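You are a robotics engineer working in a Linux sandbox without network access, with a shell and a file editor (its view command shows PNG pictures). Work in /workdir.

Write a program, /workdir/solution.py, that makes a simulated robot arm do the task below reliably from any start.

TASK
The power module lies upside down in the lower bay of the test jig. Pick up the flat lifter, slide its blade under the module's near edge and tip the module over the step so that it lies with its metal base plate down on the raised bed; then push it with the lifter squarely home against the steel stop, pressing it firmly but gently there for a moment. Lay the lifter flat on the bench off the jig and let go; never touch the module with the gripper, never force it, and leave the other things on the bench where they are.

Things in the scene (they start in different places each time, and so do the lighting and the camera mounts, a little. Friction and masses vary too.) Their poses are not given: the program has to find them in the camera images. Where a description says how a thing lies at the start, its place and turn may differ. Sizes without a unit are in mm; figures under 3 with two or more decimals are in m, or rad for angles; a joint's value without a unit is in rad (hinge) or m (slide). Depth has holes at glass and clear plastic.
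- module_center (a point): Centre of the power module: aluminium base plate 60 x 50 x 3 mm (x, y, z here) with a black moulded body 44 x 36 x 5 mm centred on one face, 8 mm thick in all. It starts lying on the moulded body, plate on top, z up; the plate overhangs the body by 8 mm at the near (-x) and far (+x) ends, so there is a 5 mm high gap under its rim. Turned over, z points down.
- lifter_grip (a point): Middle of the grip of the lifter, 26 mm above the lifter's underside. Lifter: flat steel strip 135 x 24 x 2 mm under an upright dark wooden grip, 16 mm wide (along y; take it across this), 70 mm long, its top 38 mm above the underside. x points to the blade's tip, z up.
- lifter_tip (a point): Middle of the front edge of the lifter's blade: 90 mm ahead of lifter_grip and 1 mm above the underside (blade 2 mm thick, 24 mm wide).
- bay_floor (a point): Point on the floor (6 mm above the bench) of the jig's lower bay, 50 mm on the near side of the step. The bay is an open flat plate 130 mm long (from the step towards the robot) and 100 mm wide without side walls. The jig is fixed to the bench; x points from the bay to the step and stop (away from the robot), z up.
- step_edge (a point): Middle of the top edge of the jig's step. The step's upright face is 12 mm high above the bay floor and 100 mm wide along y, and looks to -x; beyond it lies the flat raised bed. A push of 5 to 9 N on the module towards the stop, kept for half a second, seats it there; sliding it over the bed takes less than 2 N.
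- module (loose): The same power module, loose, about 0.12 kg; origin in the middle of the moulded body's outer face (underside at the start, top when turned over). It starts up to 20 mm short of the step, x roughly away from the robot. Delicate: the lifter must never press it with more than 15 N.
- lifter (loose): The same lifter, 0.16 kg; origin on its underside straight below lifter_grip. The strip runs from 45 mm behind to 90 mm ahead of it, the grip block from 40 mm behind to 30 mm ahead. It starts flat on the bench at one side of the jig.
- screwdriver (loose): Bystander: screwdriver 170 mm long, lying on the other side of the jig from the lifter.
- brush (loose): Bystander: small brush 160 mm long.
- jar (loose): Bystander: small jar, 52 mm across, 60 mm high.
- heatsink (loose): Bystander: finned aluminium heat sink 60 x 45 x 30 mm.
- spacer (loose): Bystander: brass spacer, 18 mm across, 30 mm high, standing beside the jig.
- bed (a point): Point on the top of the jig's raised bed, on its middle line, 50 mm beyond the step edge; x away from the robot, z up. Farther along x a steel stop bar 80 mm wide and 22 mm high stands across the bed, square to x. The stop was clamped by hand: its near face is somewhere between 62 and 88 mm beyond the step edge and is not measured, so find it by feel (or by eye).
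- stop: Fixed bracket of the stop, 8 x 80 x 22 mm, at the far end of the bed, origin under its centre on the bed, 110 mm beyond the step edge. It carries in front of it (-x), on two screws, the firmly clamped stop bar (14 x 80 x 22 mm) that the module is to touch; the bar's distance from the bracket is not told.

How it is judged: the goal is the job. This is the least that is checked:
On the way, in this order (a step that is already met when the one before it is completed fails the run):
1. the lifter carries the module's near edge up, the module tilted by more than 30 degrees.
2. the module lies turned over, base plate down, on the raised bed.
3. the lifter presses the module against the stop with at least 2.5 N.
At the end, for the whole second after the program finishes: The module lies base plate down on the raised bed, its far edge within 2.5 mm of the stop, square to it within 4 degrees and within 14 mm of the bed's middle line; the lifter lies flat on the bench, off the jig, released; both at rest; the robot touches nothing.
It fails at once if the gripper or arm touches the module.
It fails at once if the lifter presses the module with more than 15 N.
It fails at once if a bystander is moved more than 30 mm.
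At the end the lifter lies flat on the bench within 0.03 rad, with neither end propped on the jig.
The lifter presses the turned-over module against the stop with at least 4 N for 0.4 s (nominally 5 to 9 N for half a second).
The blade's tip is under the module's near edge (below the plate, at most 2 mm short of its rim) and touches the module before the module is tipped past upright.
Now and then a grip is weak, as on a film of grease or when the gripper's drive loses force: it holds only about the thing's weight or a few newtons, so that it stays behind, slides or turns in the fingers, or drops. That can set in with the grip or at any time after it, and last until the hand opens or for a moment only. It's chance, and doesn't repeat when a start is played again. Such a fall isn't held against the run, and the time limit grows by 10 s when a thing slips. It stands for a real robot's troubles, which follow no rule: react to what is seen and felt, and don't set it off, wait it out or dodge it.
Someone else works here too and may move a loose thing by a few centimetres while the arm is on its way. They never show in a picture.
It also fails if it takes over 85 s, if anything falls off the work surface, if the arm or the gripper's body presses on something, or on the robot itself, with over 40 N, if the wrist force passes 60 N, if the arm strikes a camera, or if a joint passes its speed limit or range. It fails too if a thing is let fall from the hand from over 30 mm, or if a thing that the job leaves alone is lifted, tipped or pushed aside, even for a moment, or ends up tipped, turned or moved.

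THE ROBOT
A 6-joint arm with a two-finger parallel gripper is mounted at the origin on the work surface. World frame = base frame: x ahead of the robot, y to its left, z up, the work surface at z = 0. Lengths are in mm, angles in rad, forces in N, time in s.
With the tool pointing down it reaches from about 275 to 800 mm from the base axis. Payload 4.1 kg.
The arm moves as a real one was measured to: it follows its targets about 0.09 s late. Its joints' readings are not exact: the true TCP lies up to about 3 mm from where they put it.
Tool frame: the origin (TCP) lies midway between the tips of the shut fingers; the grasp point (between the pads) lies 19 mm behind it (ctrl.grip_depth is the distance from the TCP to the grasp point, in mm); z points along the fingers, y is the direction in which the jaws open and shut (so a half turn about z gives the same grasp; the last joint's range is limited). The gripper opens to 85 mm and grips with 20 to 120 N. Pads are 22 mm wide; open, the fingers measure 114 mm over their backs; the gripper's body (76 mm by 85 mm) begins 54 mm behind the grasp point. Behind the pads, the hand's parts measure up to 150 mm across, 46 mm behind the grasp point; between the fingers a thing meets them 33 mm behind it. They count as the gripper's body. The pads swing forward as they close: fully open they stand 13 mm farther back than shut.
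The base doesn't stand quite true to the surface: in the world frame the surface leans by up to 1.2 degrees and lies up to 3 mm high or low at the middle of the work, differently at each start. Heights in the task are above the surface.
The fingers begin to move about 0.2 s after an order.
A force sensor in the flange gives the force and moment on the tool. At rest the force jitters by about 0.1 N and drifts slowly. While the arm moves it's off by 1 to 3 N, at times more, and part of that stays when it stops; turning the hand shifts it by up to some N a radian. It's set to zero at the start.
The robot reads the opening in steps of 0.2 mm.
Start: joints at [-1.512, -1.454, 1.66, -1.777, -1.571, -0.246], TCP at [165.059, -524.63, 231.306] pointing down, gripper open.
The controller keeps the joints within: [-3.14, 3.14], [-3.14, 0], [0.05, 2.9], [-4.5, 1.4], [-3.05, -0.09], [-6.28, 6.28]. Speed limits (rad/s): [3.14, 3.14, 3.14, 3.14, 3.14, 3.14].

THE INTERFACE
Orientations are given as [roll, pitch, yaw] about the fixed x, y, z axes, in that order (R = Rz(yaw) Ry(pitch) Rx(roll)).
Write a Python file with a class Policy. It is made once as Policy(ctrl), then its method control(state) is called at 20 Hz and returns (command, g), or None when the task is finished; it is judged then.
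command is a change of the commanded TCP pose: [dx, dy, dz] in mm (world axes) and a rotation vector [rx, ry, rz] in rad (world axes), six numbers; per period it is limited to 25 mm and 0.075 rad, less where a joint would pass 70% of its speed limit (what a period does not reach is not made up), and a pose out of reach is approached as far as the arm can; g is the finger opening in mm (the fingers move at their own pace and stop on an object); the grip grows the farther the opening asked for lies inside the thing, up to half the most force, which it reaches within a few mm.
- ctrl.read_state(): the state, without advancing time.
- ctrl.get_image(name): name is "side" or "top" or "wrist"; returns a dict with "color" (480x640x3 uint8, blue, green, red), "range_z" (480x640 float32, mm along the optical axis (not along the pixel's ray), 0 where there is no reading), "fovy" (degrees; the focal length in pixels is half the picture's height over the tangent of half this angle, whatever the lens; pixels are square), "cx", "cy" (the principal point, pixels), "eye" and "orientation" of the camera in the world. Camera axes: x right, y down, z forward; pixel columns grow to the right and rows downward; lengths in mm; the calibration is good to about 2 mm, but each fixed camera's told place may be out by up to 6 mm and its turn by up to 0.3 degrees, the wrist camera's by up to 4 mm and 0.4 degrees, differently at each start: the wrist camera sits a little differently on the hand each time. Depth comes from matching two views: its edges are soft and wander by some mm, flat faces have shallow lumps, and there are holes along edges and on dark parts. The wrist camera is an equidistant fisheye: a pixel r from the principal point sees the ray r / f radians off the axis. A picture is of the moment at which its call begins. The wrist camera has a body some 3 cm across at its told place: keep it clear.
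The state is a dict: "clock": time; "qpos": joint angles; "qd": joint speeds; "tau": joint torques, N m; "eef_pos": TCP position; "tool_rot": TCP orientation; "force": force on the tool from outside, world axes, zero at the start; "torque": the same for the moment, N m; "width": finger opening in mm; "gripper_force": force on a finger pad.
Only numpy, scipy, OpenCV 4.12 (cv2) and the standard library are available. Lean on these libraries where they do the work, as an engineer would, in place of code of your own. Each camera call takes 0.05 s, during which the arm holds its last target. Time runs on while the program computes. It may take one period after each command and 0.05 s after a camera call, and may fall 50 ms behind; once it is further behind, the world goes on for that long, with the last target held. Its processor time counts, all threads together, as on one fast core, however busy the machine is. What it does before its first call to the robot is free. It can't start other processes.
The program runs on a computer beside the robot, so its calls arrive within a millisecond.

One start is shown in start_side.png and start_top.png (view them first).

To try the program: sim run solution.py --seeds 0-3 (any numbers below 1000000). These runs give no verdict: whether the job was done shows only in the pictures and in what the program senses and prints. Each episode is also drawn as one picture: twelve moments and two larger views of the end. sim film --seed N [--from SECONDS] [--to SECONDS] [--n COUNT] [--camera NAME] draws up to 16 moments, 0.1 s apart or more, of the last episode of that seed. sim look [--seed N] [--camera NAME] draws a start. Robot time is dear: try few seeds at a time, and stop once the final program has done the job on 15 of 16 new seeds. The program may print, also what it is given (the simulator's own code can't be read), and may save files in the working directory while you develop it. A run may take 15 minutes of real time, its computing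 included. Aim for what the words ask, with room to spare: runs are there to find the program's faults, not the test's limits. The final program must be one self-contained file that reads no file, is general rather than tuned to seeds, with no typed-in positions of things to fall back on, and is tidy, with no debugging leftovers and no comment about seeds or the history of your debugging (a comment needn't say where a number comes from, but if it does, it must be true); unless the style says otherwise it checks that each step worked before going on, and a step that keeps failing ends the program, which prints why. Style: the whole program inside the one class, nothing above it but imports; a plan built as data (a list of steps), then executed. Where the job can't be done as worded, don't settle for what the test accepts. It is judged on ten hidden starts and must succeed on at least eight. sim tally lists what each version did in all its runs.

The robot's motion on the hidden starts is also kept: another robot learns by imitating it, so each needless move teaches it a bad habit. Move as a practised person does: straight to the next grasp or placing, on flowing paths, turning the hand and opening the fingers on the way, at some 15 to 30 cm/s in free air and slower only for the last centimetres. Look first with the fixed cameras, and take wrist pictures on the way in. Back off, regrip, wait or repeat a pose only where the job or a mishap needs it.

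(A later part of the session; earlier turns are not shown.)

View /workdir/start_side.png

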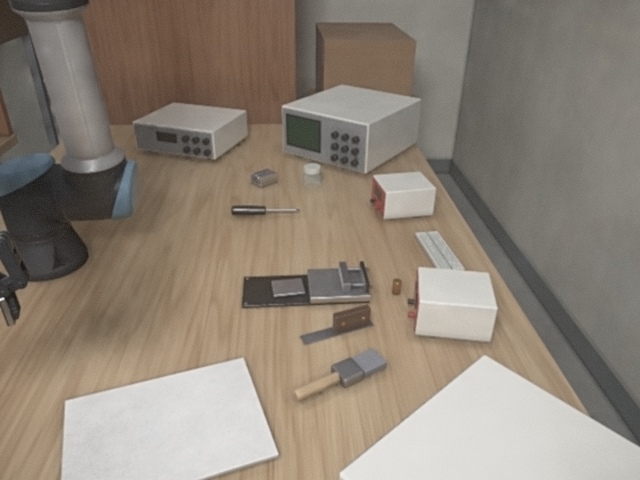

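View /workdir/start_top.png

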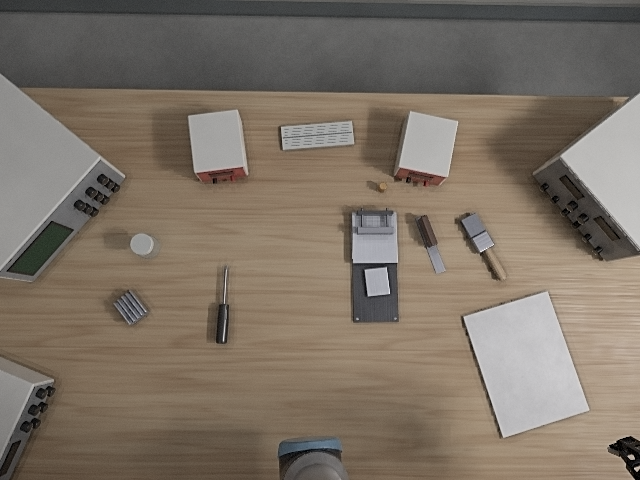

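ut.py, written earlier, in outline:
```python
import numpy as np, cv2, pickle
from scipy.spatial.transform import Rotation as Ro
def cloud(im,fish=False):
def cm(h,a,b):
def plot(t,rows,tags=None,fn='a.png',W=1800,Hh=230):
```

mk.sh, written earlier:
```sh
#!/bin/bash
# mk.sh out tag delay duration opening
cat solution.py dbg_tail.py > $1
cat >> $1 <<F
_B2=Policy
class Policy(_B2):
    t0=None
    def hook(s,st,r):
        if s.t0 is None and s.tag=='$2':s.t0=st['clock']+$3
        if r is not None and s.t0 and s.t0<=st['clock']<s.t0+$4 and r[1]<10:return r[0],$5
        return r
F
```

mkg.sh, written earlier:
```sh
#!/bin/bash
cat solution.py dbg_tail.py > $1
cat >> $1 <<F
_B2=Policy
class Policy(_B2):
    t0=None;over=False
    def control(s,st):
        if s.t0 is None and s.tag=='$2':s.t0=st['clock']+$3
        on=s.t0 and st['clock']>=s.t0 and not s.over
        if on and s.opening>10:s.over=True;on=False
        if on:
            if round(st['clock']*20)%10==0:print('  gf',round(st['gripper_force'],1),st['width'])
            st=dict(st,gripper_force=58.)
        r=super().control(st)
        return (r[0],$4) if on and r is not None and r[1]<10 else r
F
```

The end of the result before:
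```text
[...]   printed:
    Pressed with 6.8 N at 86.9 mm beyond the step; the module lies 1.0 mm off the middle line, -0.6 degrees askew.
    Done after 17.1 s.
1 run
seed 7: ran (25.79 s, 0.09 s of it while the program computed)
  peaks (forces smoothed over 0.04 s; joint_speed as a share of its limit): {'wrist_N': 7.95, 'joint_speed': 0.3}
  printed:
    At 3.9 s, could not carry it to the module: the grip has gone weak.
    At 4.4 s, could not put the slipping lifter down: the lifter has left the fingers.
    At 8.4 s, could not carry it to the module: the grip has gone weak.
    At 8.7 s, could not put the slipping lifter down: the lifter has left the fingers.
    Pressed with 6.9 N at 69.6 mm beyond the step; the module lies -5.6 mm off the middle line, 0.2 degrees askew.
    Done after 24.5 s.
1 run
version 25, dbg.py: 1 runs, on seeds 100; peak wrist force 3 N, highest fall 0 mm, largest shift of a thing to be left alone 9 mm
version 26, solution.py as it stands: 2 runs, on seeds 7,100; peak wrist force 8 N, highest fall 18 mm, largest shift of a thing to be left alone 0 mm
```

```bash
cd /workdir; sim film --seed 7 --from 3.2 --to 4.7 --n 16 --camera wrist;  cat solution.py dbg_tail.py > dbg.py; cat >> dbg.py <<'E'
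_B2=Policy
class Policy(_B2):
    def __init__(s,c):
        super().__init__(c);del s.plan[7:]
E
sim run dbg.py --seeds 7; python3 -c "
from ut import *
log,*_=load('r530_-30') if __import__('os').path.getmtime('log/r530_-30.pkl')>__import__('time').time()-120 else load('r530_-29')
for l in log[64:92]:print(l[0],round(l[1]['clock'],2),l[1]['width'],round(l[1]['gripper_force']),l[1]['force'].round(1),l[1]['eef_pos'].round(1))"
```

```text
picture: /workdir/pics/part_5_7.png
seed 7: ran (7.45 s, 0.1 s of it while the program computed)
  peaks (forces smoothed over 0.04 s; joint_speed as a share of its limit): {'wrist_N': 3.38, 'joint_speed': 0.31}
  printed:
     2.2 lifter [599.69, -324.8, 0.6, -0.0, 0.01, -1.66] hand z 137 12.0
     2.7 lifter [600.28, -325.47, 0.71, -0.0, 0.01, -1.67] hand z 85 12.0
     6.1 carry_to_module hold [-2.32, 2.48, -11.62] jig [530.42, -29.78, 0.55] [0.05, 0.32, -6.33] mod [-36.44, -7.7, 5.22] False tip [-80.85, -14.43, 42.71]
    Done after 6.1 s.
     log r530_-29
seed 7 drawn, picture: /workdir/pics/film_60_7.png
1 run
pick_up 3.5 34.17000000000001 0 [ 0.3 -1.   0.1] [ 597.6 -327.4    9.7]
pick_up 3.55 26.69 0 [ 0.1 -1.2  0.2] [ 597.6 -327.4    9.7]
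pick_up 3.6 19.21 0 [-0.  -0.9  0.1] [ 597.6 -327.5    9.8]
pick_up 3.65 14.96 60 [ 0.5 -1.  -0.3] [ 597.8 -327.6   10.1]
pick_up 3.7 14.96 61 [-0.4 -1.8  0.9] [ 597.7 -327.5   10. ]
pick_up 3.75 14.96 61 [-0.6 -2.6  0.6] [ 597.7 -327.2   10. ]
pick_up 3.8 14.96 61 [ 0.1 -2.9 -0.9] [ 597.8 -325.4   10. ]
carry_to_module 3.85 14.96 61 [-0.1 -1.1 -1.4] [ 598.1 -322.1   10. ]
carry_to_module 3.9 14.96 61 [-0.2  0.2 -1. ] [ 598.4 -318.6   10.2]
carry_to_module 3.95 14.96 61 [ 0.  -0.3 -1.4] [ 598.7 -316.4   10.5]
carry_to_module 4.0 14.96 61 [ 0.6 -0.3 -2.2] [ 598.7 -315.5   11.3]
carry_to_module 4.05 14.96 61 [ 0.2 -0.2 -3.2] [ 598.5 -315.3   13.2]
carry_to_module 4.1 14.96 61 [-0.  -0.6 -2.7] [ 598.5 -315.2   16.9]
carry_to_module 4.15 14.96 61 [-0.8 -1.5 -2.6] [ 598.4 -315.3   22.4]
carry_to_module 4.2 14.96 61 [-0.1 -1.8 -1.9] [ 598.4 -315.5   29.4]
carry_to_module 4.25 14.96 61 [ 0.1 -1.3 -2.1] [ 598.4 -315.8   37. ]
carry_to_module 4.3 14.96 61 [-0.3 -1.1 -0.4] [ 598.4 -316.    44.4]
carry_to_module 4.4 14.96 61 [ 0.6 -1.2 -1.7] [ 598.5 -316.5   53.8]
carry_to_module 4.45 14.96 61 [ 1.1 -0.5 -2.1] [ 598.2 -316.2   56. ]
carry_to_module 4.5 14.96 61 [ 0.7 -1.2 -1.3] [ 597.7 -315.8   58.1]
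carry_to_module 4.55 14.96 61 [ 1.2 -1.5 -0.8] [ 596.6 -314.4   59.1]
carry_to_module 4.6 14.96 61 [ 0.8 -1.9 -1.5] [ 594.4 -311.8   59.5]
carry_to_module 4.65 14.96 61 [ 1.  -1.4 -2.1] [ 590.9 -307.5   59.5]
carry_to_module 4.7 14.96 61 [ 0.9 -2.4 -0.7] [ 586.  -301.5   59.5]
carry_to_module 4.75 14.96 61 [ 0.8 -1.4 -1.8] [ 579.8 -293.8   59.5]
carry_to_module 4.8 14.96 61 [-0.3 -1.1 -0.3] [ 572.6 -284.8   59.6]
carry_to_module 4.85 14.96 61 [ 0.1 -0.8 -2.4] [ 564.6 -274.9   59.7]
carry_to_module 4.9 14.96 61 [-0.7 -1.4 -1.8] [ 556.2 -264.6   59.8]
```

```bash
cd /workdir; sim run solution.py --seeds 200-207 | grep -v -e drawn -e printed; sim tally | tail -n 2
```

```text
seed 200: ran (19.5 s, 0.1 s of it while the program computed)
  peaks (forces smoothed over 0.04 s; joint_speed as a share of its limit): {'wrist_N': 6.87, 'joint_speed': 0.54}
    Pressed with 6.7 N at 76.6 mm beyond the step; the module lies 0.6 mm off the middle line, -0.0 degrees askew.
    Done after 18.2 s.
seed 201: ran (17.66 s, 0.11 s of it while the program computed)
  peaks (forces smoothed over 0.04 s; joint_speed as a share of its limit): {'wrist_N': 6.74, 'joint_speed': 0.24}
    Pressed with 6.8 N at 79.3 mm beyond the step; the module lies -4.5 mm off the middle line, 0.3 degrees askew.
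    Done after 16.4 s.
seed 202: ran (19.3 s, 0.2 s of it while the program computed)
  peaks (forces smoothed over 0.04 s; joint_speed as a share of its limit): {'wrist_N': 6.84, 'joint_speed': 0.5}
    Pressed with 6.8 N at 69.3 mm beyond the step; the module lies 0.9 mm off the middle line, 0.5 degrees askew.
    Done after 18.0 s.
seed 203: ran (18.2 s, 0.15 s of it while the program computed)
  peaks (forces smoothed over 0.04 s; joint_speed as a share of its limit): {'wrist_N': 6.63, 'joint_speed': 0.32}; upsets: ['lifter was moved 23 mm at 2.1 s']
    Pressed with 6.8 N at 69.7 mm beyond the step; the module lies 0.7 mm off the middle line, 0.1 degrees askew.
    Done after 16.9 s.
seed 204: ran (19.09 s, 0.09 s of it while the program computed)
  peaks (forces smoothed over 0.04 s; joint_speed as a share of its limit): {'wrist_N': 7.43, 'joint_speed': 0.5}
    Pressed with 6.8 N at 61.8 mm beyond the step; the module lies -5.3 mm off the middle line, 0.1 degrees askew.
    Done after 17.8 s.
seed 205: ran (19.78 s, 0.13 s of it while the program computed)
  peaks (forces smoothed over 0.04 s; joint_speed as a share of its limit): {'wrist_N': 7.57, 'joint_speed': 0.38}; upsets: ['lifter was moved 21 mm at 2.2 s']
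    Pressed with 6.8 N at 72.5 mm beyond the step; the module lies 0.0 mm off the middle line, 0.1 degrees askew.
    Done after 18.5 s.
seed 206: ran (18.67 s, 0.12 s of it while the program computed)
  peaks (forces smoothed over 0.04 s; joint_speed as a share of its limit): {'wrist_N': 6.77, 'joint_speed': 0.33}; upsets: ['lifter was moved 22 mm at 2.2 s']
    Pressed with 6.8 N at 85.0 mm beyond the step; the module lies 4.8 mm off the middle line, -0.4 degrees askew.
    Done after 17.4 s.
seed 207: ran (21.07 s, 0.12 s of it while the program computed)
  peaks (forces smoothed over 0.04 s; joint_speed as a share of its limit): {'wrist_N': 6.71, 'joint_speed': 0.44}; upsets: ['lifter was moved 16 mm at 2.4 s']
    Pressed with 6.8 N at 82.7 mm beyond the step; the module lies 2.5 mm off the middle line, 0.6 degrees askew.
    Done after 19.8 s.
8 run
version 26, solution.py as it stands: 10 runs, on seeds 7,100,200-207; peak wrist force 8 N, highest fall 18 mm, largest shift of a thing to be left alone 0 mm
version 27, dbg.py: 1 runs, on seeds 7; peak wrist force 3 N, highest fall 0 mm, largest shift of a thing to be left alone 0 mm
```

```bash
cd /workdir; sim run solution.py --seeds 208-215 | grep -v -e drawn -e printed; sim tally | tail -n 2; python3 -c "
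import cv2,glob,numpy as np
T=[]
for s in range(200,216):
    i=cv2.imread(sorted(glob.glob('pics/film_*_%d.png'%s))[-1])[675:,:600].copy();cv2.putText(i,str(s),(500,30),0,.9,(0,255,255),2);T.append(cv2.resize(i,(480,360)))
cv2.imwrite('a.png',np.vstack([np.hstack(T[i:i+4]) for i in range(0,16,4)]))"
```

View /workdir/a.png

```text
seed 208: ran (19.21 s, 0.26 s of it while the program computed)
  peaks (forces smoothed over 0.04 s; joint_speed as a share of its limit): {'wrist_N': 7.43, 'joint_speed': 0.48}
    Pressed with 6.7 N at 85.7 mm beyond the step; the module lies 2.8 mm off the middle line, 0.4 degrees askew.
    Done after 17.9 s.
seed 209: ran (19.32 s, 0.07 s of it while the program computed)
  peaks (forces smoothed over 0.04 s; joint_speed as a share of its limit): {'wrist_N': 6.78, 'joint_speed': 0.43}
    Pressed with 6.7 N at 64.9 mm beyond the step; the module lies 4.0 mm off the middle line, -0.0 degrees askew.
    Done after 18.0 s.
seed 210: ran (16.23 s, 0.13 s of it while the program computed)
  peaks (forces smoothed over 0.04 s; joint_speed as a share of its limit): {'wrist_N': 8.82, 'joint_speed': 0.24}; upsets: ['lifter was moved 23 mm at 1.5 s']
    Pressed with 6.9 N at 61.9 mm beyond the step; the module lies -0.4 mm off the middle line, -0.1 degrees askew.
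    Done after 14.9 s.
seed 211: ran (29.75 s, 0.1 s of it while the program computed)
  peaks (forces smoothed over 0.04 s; joint_speed as a share of its limit): {'wrist_N': 9.18, 'joint_speed': 0.43}; upsets: ['lifter was moved 22 mm at 2.3 s']
    At 3.2 s, could not pick up the lifter: the lifter is not to be seen.
    At 12.6 s, could not tip the module over: the lifter has slipped in the fingers.
    Pressed with 6.8 N at 69.9 mm beyond the step; the module lies 5.5 mm off the middle line, -0.2 degrees askew.
    Done after 28.4 s.
seed 212: ran (18.8 s, 0.05 s of it while the program computed)
  peaks (forces smoothed over 0.04 s; joint_speed as a share of its limit): {'wrist_N': 6.59, 'joint_speed': 0.5}
    Pressed with 6.9 N at 66.1 mm beyond the step; the module lies 6.8 mm off the middle line, -0.3 degrees askew.
    Done after 17.5 s.
seed 213: ran (17.54 s, 0.09 s of it while the program computed)
  peaks (forces smoothed over 0.04 s; joint_speed as a share of its limit): {'wrist_N': 7.01, 'joint_speed': 0.28}
    Pressed with 6.9 N at 72.1 mm beyond the step; the module lies 4.0 mm off the middle line, -0.0 degrees askew.
    Done after 16.2 s.
seed 214: ran (23.43 s, 0.08 s of it while the program computed)
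  peaks (forces smoothed over 0.04 s; joint_speed as a share of its limit): {'wrist_N': 9.79, 'joint_speed': 0.49}; upsets: ['lifter was moved 24 mm at 3.0 s']
    At 5.8 s, could not carry it to the module: the grip has gone weak.
    At 6.0 s, could not put the slipping lifter down: the lifter has left the fingers.
    Pressed with 6.8 N at 73.5 mm beyond the step; the module lies 6.1 mm off the middle line, 0.1 degrees askew.
    Done after 22.1 s.
seed 215: ran (18.93 s, 0.13 s of it while the program computed)
  peaks (forces smoothed over 0.04 s; joint_speed as a share of its limit): {'wrist_N': 6.78, 'joint_speed': 0.36}; upsets: ['lifter was moved 25 mm at 1.7 s']
    Pressed with 6.8 N at 75.1 mm beyond the step; the module lies -0.1 mm off the middle line, -0.1 degrees askew.
    Done after 17.6 s.
8 run
version 26, solution.py as it stands: 18 runs, on seeds 7,100,200-215; peak wrist force 10 N, highest fall 24 mm, largest shift of a thing to be left alone 0 mm
version 27, dbg.py: 1 runs, on seeds 7; peak wrist force 3 N, highest fall 0 mm, largest shift of a thing to be left alone 0 mm
```

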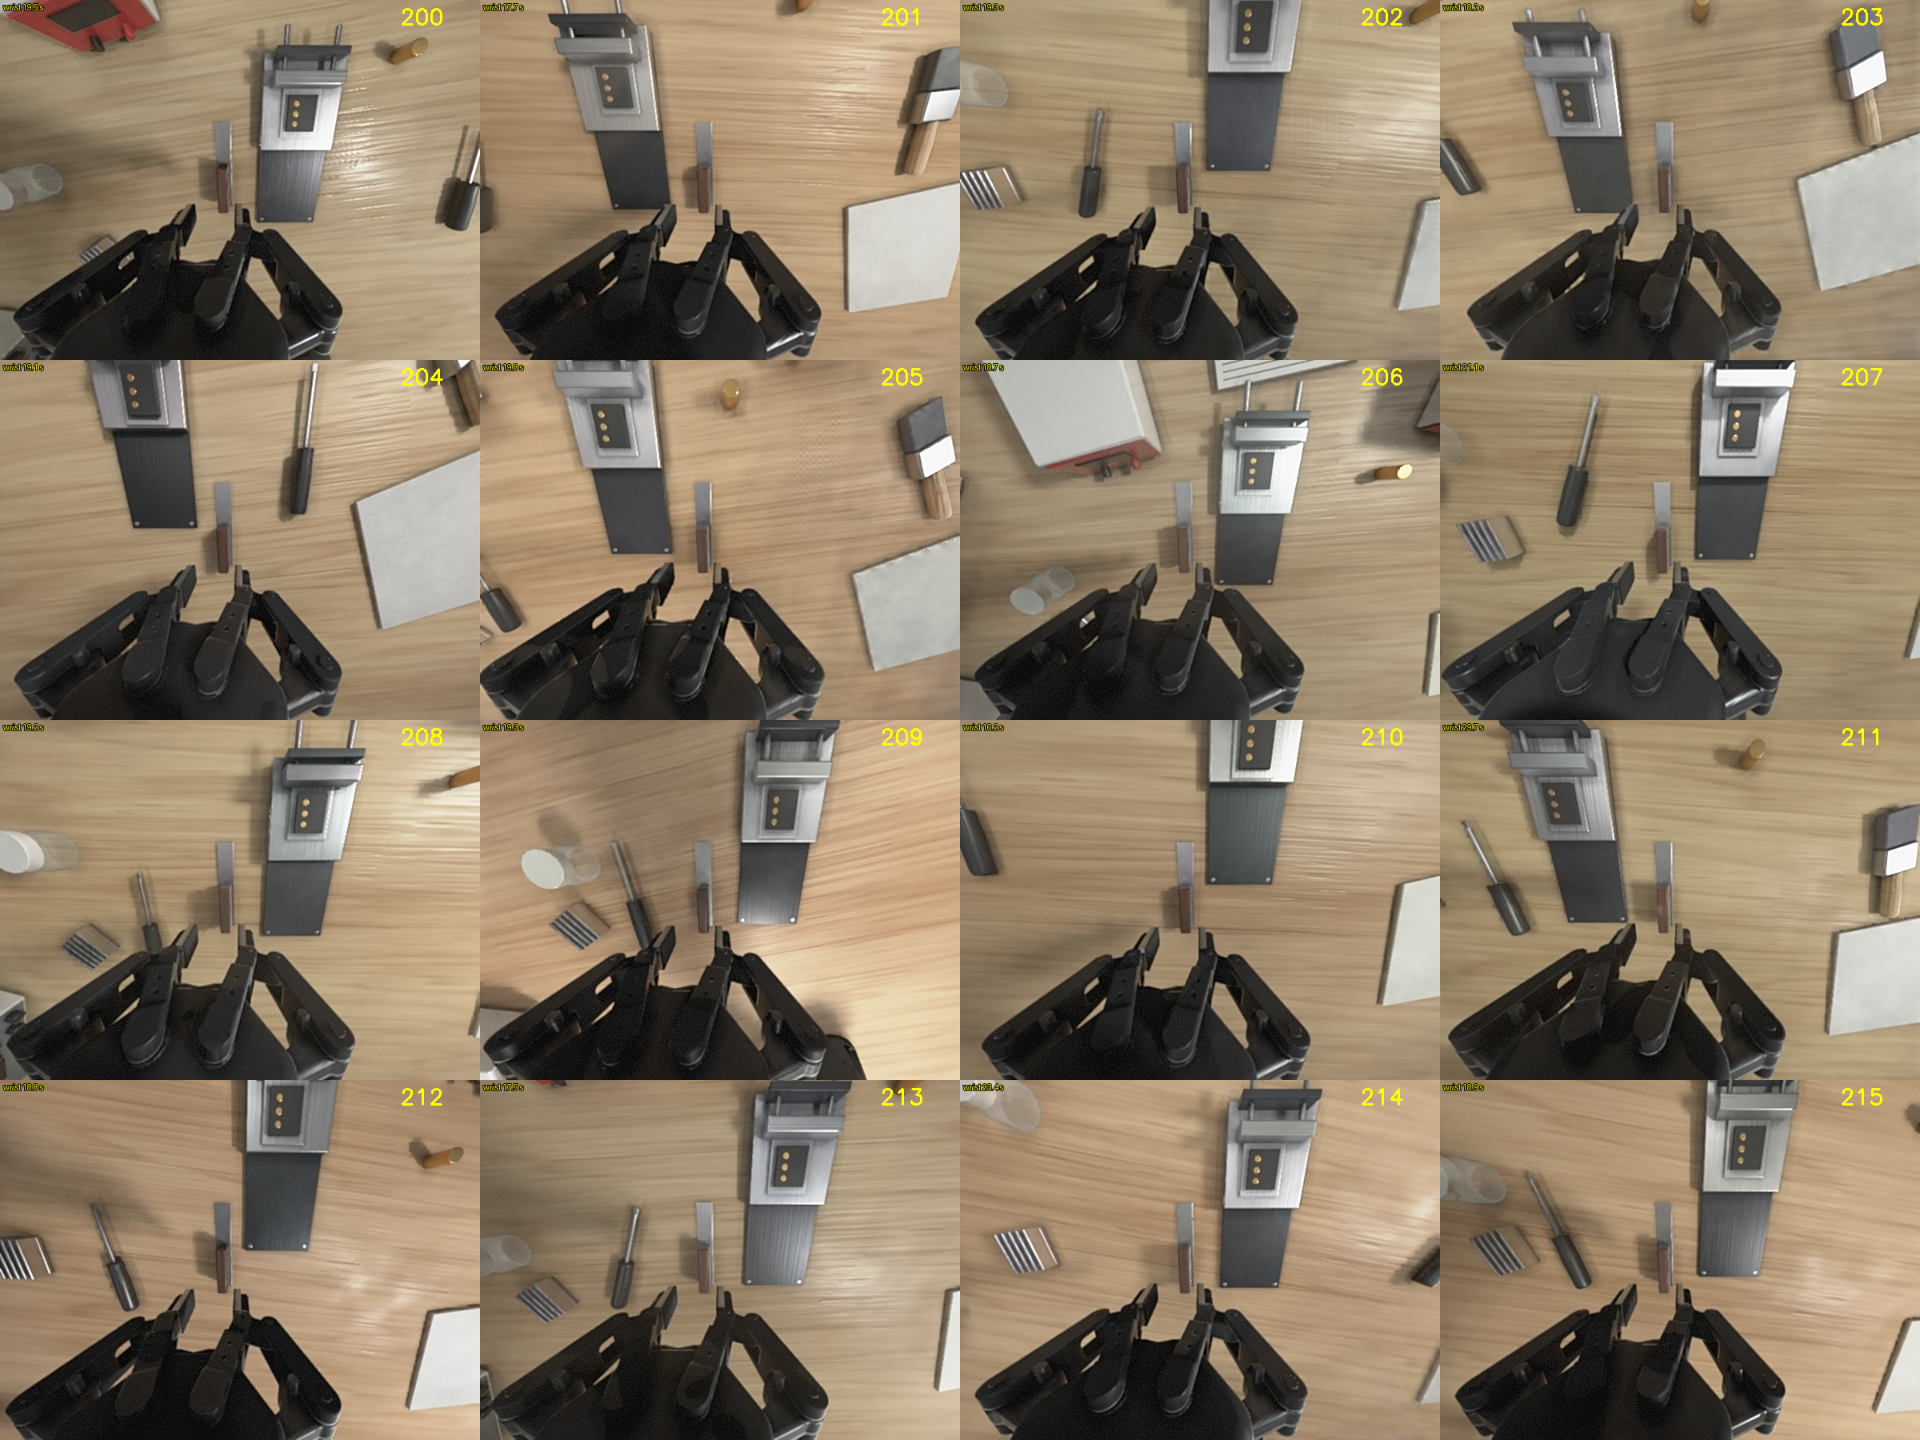

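```bash
cd /workdir; a=$(sim film --seed 211 --from 2.4 --to 3.8 --n 8 --camera wrist | awk '{print $2}'); cp $a /tmp/f1.png; b=$(sim film --seed 211 --from 11.8 --to 13.4 --n 8 --camera side | awk '{print $2}'); c=$(sim film --seed 211 --from 11.8 --to 13.4 --n 8 --camera wrist | awk '{print $2}'); python3 -c "
import cv2,numpy as np
cv2.imwrite('/tmp/f.png',cv2.resize(np.vstack([cv2.imread(x) for x in ('/tmp/f1.png','$c')]),None,fx=1.5,fy=1.5))"
rm -rf data log __pycache__ a.png b.png c.png cap.py ex1.py t[1-7].py s2.py off.py pl.py ut.py i[123].py dbg*.py flick_tail.py mk.sh mkg.sh; ls; python3 -m py_compile solution.py; rm -rf __pycache__; grep -n -i -e seed -e debug -e 'open(' solution.py; wc -l solution.py
```

View /tmp/f.png

```text
pics
solution.py
start_side.png
start_top.png
951 solution.py
```

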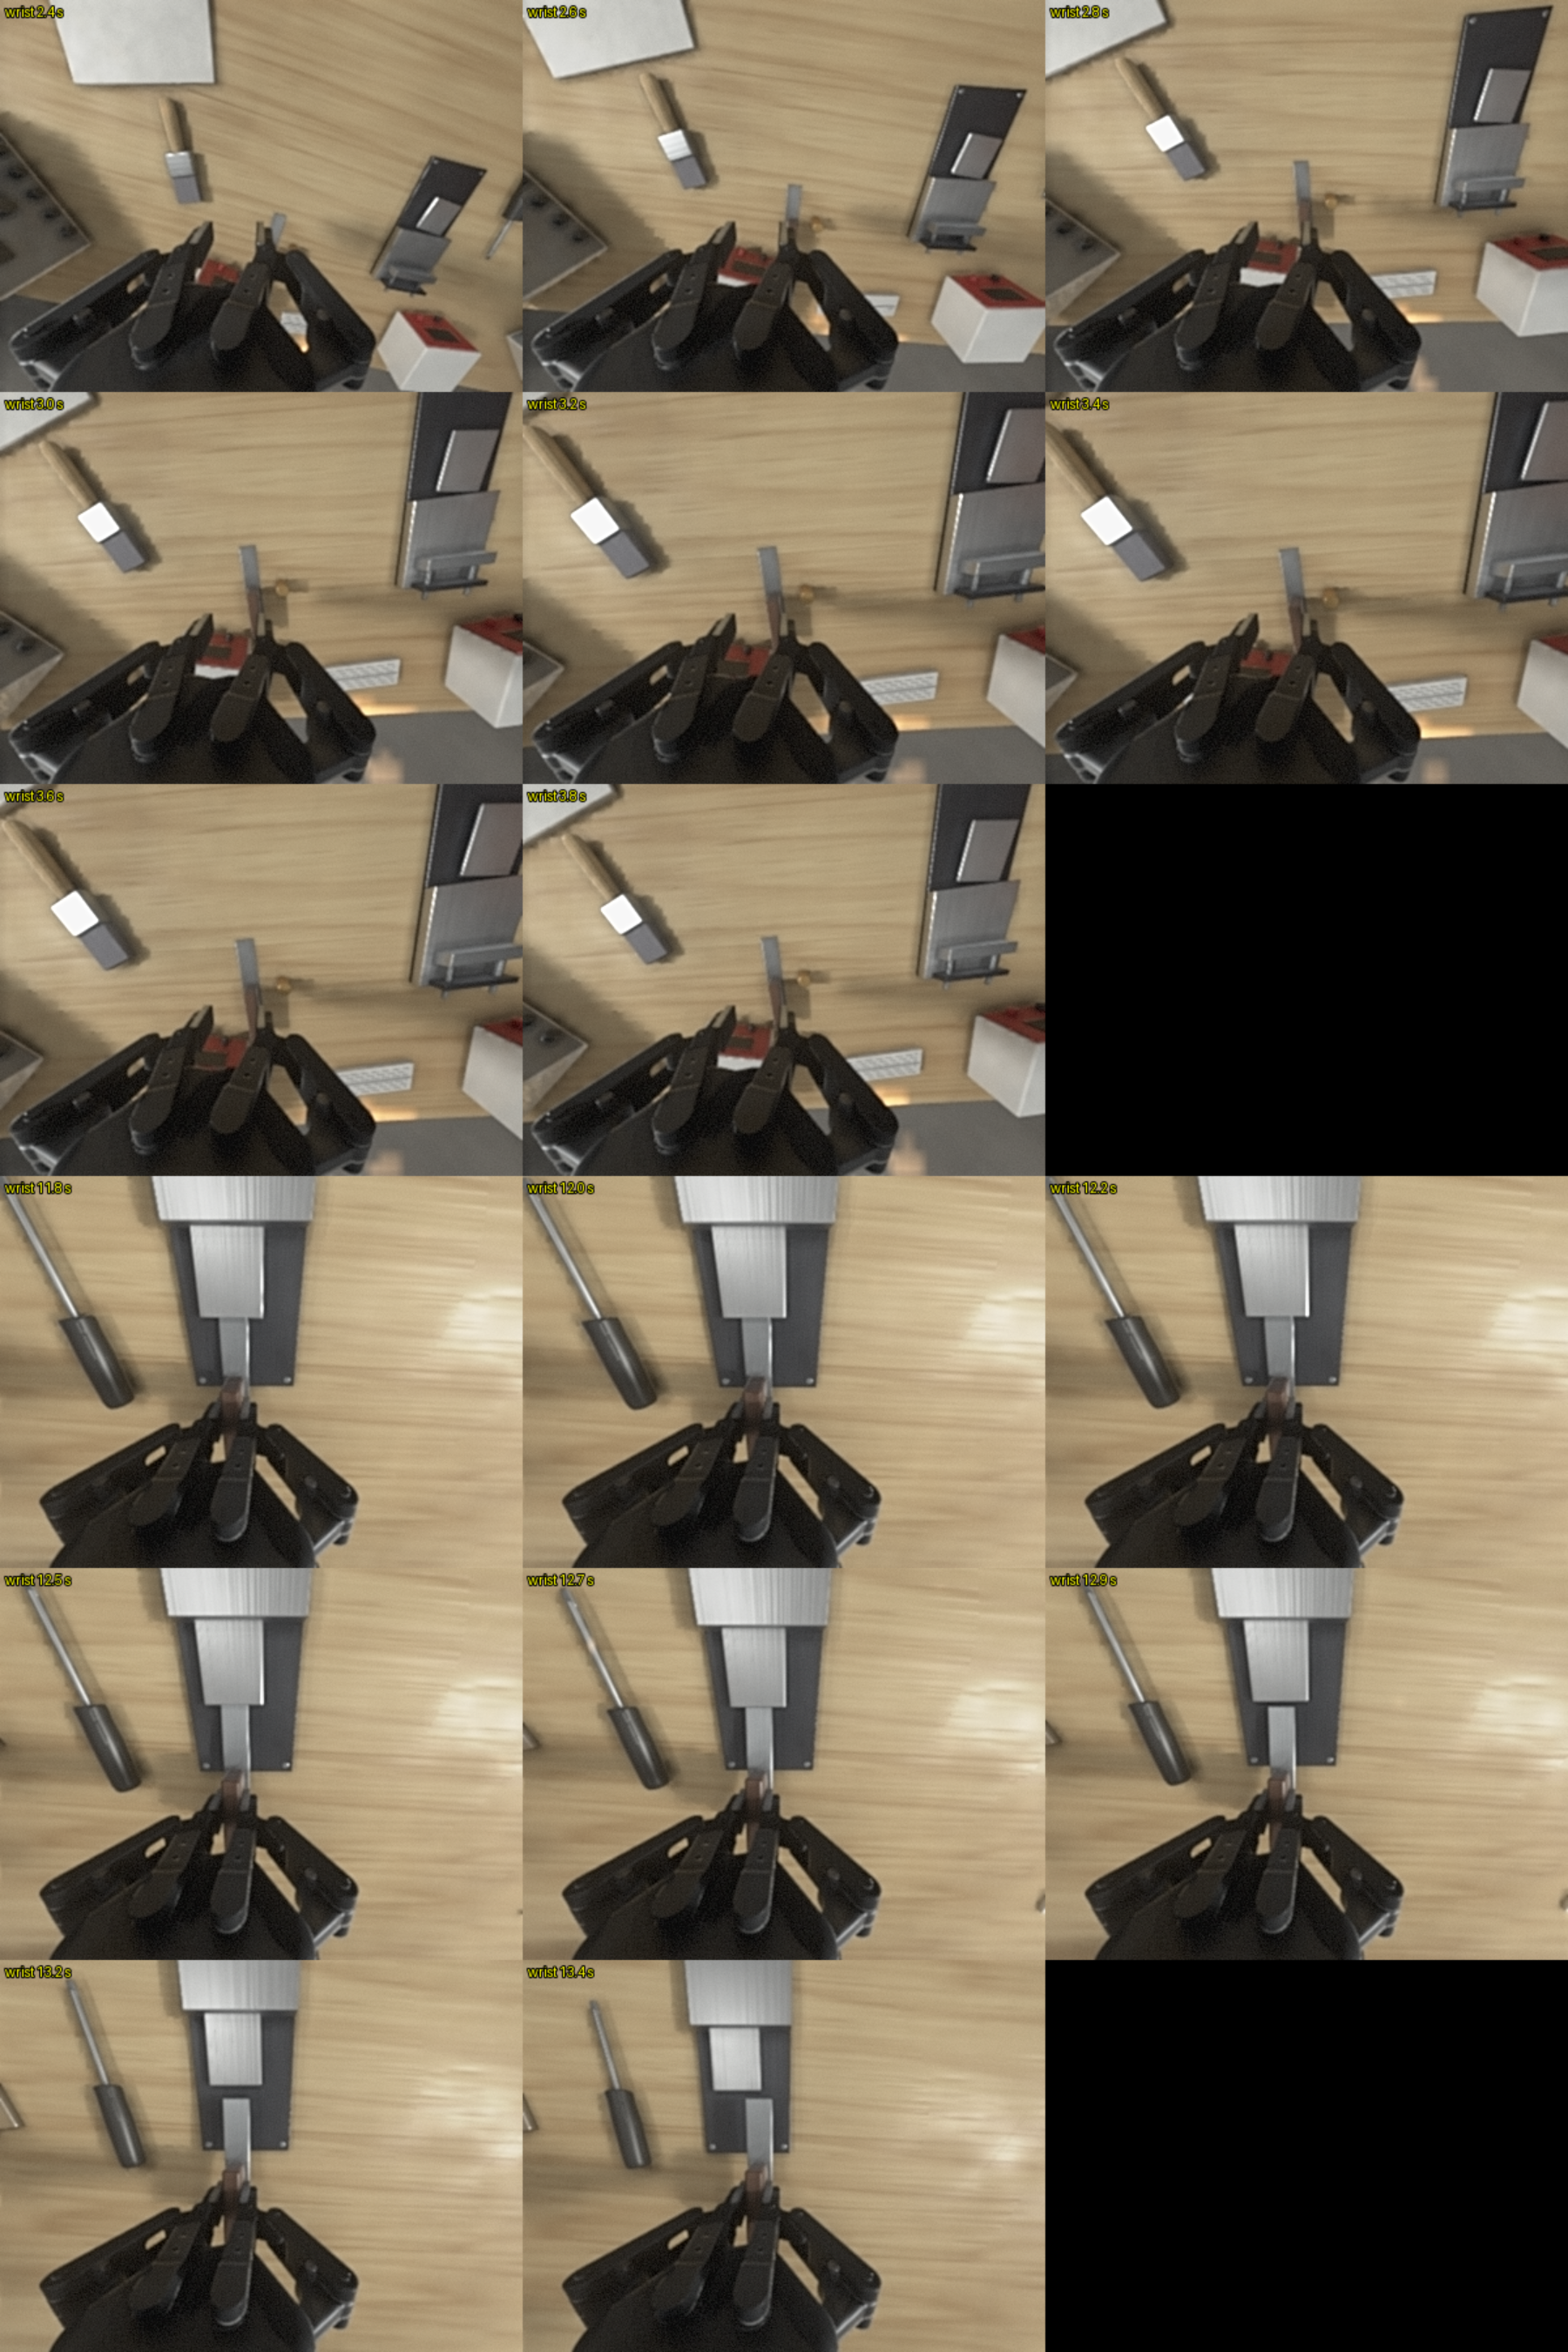

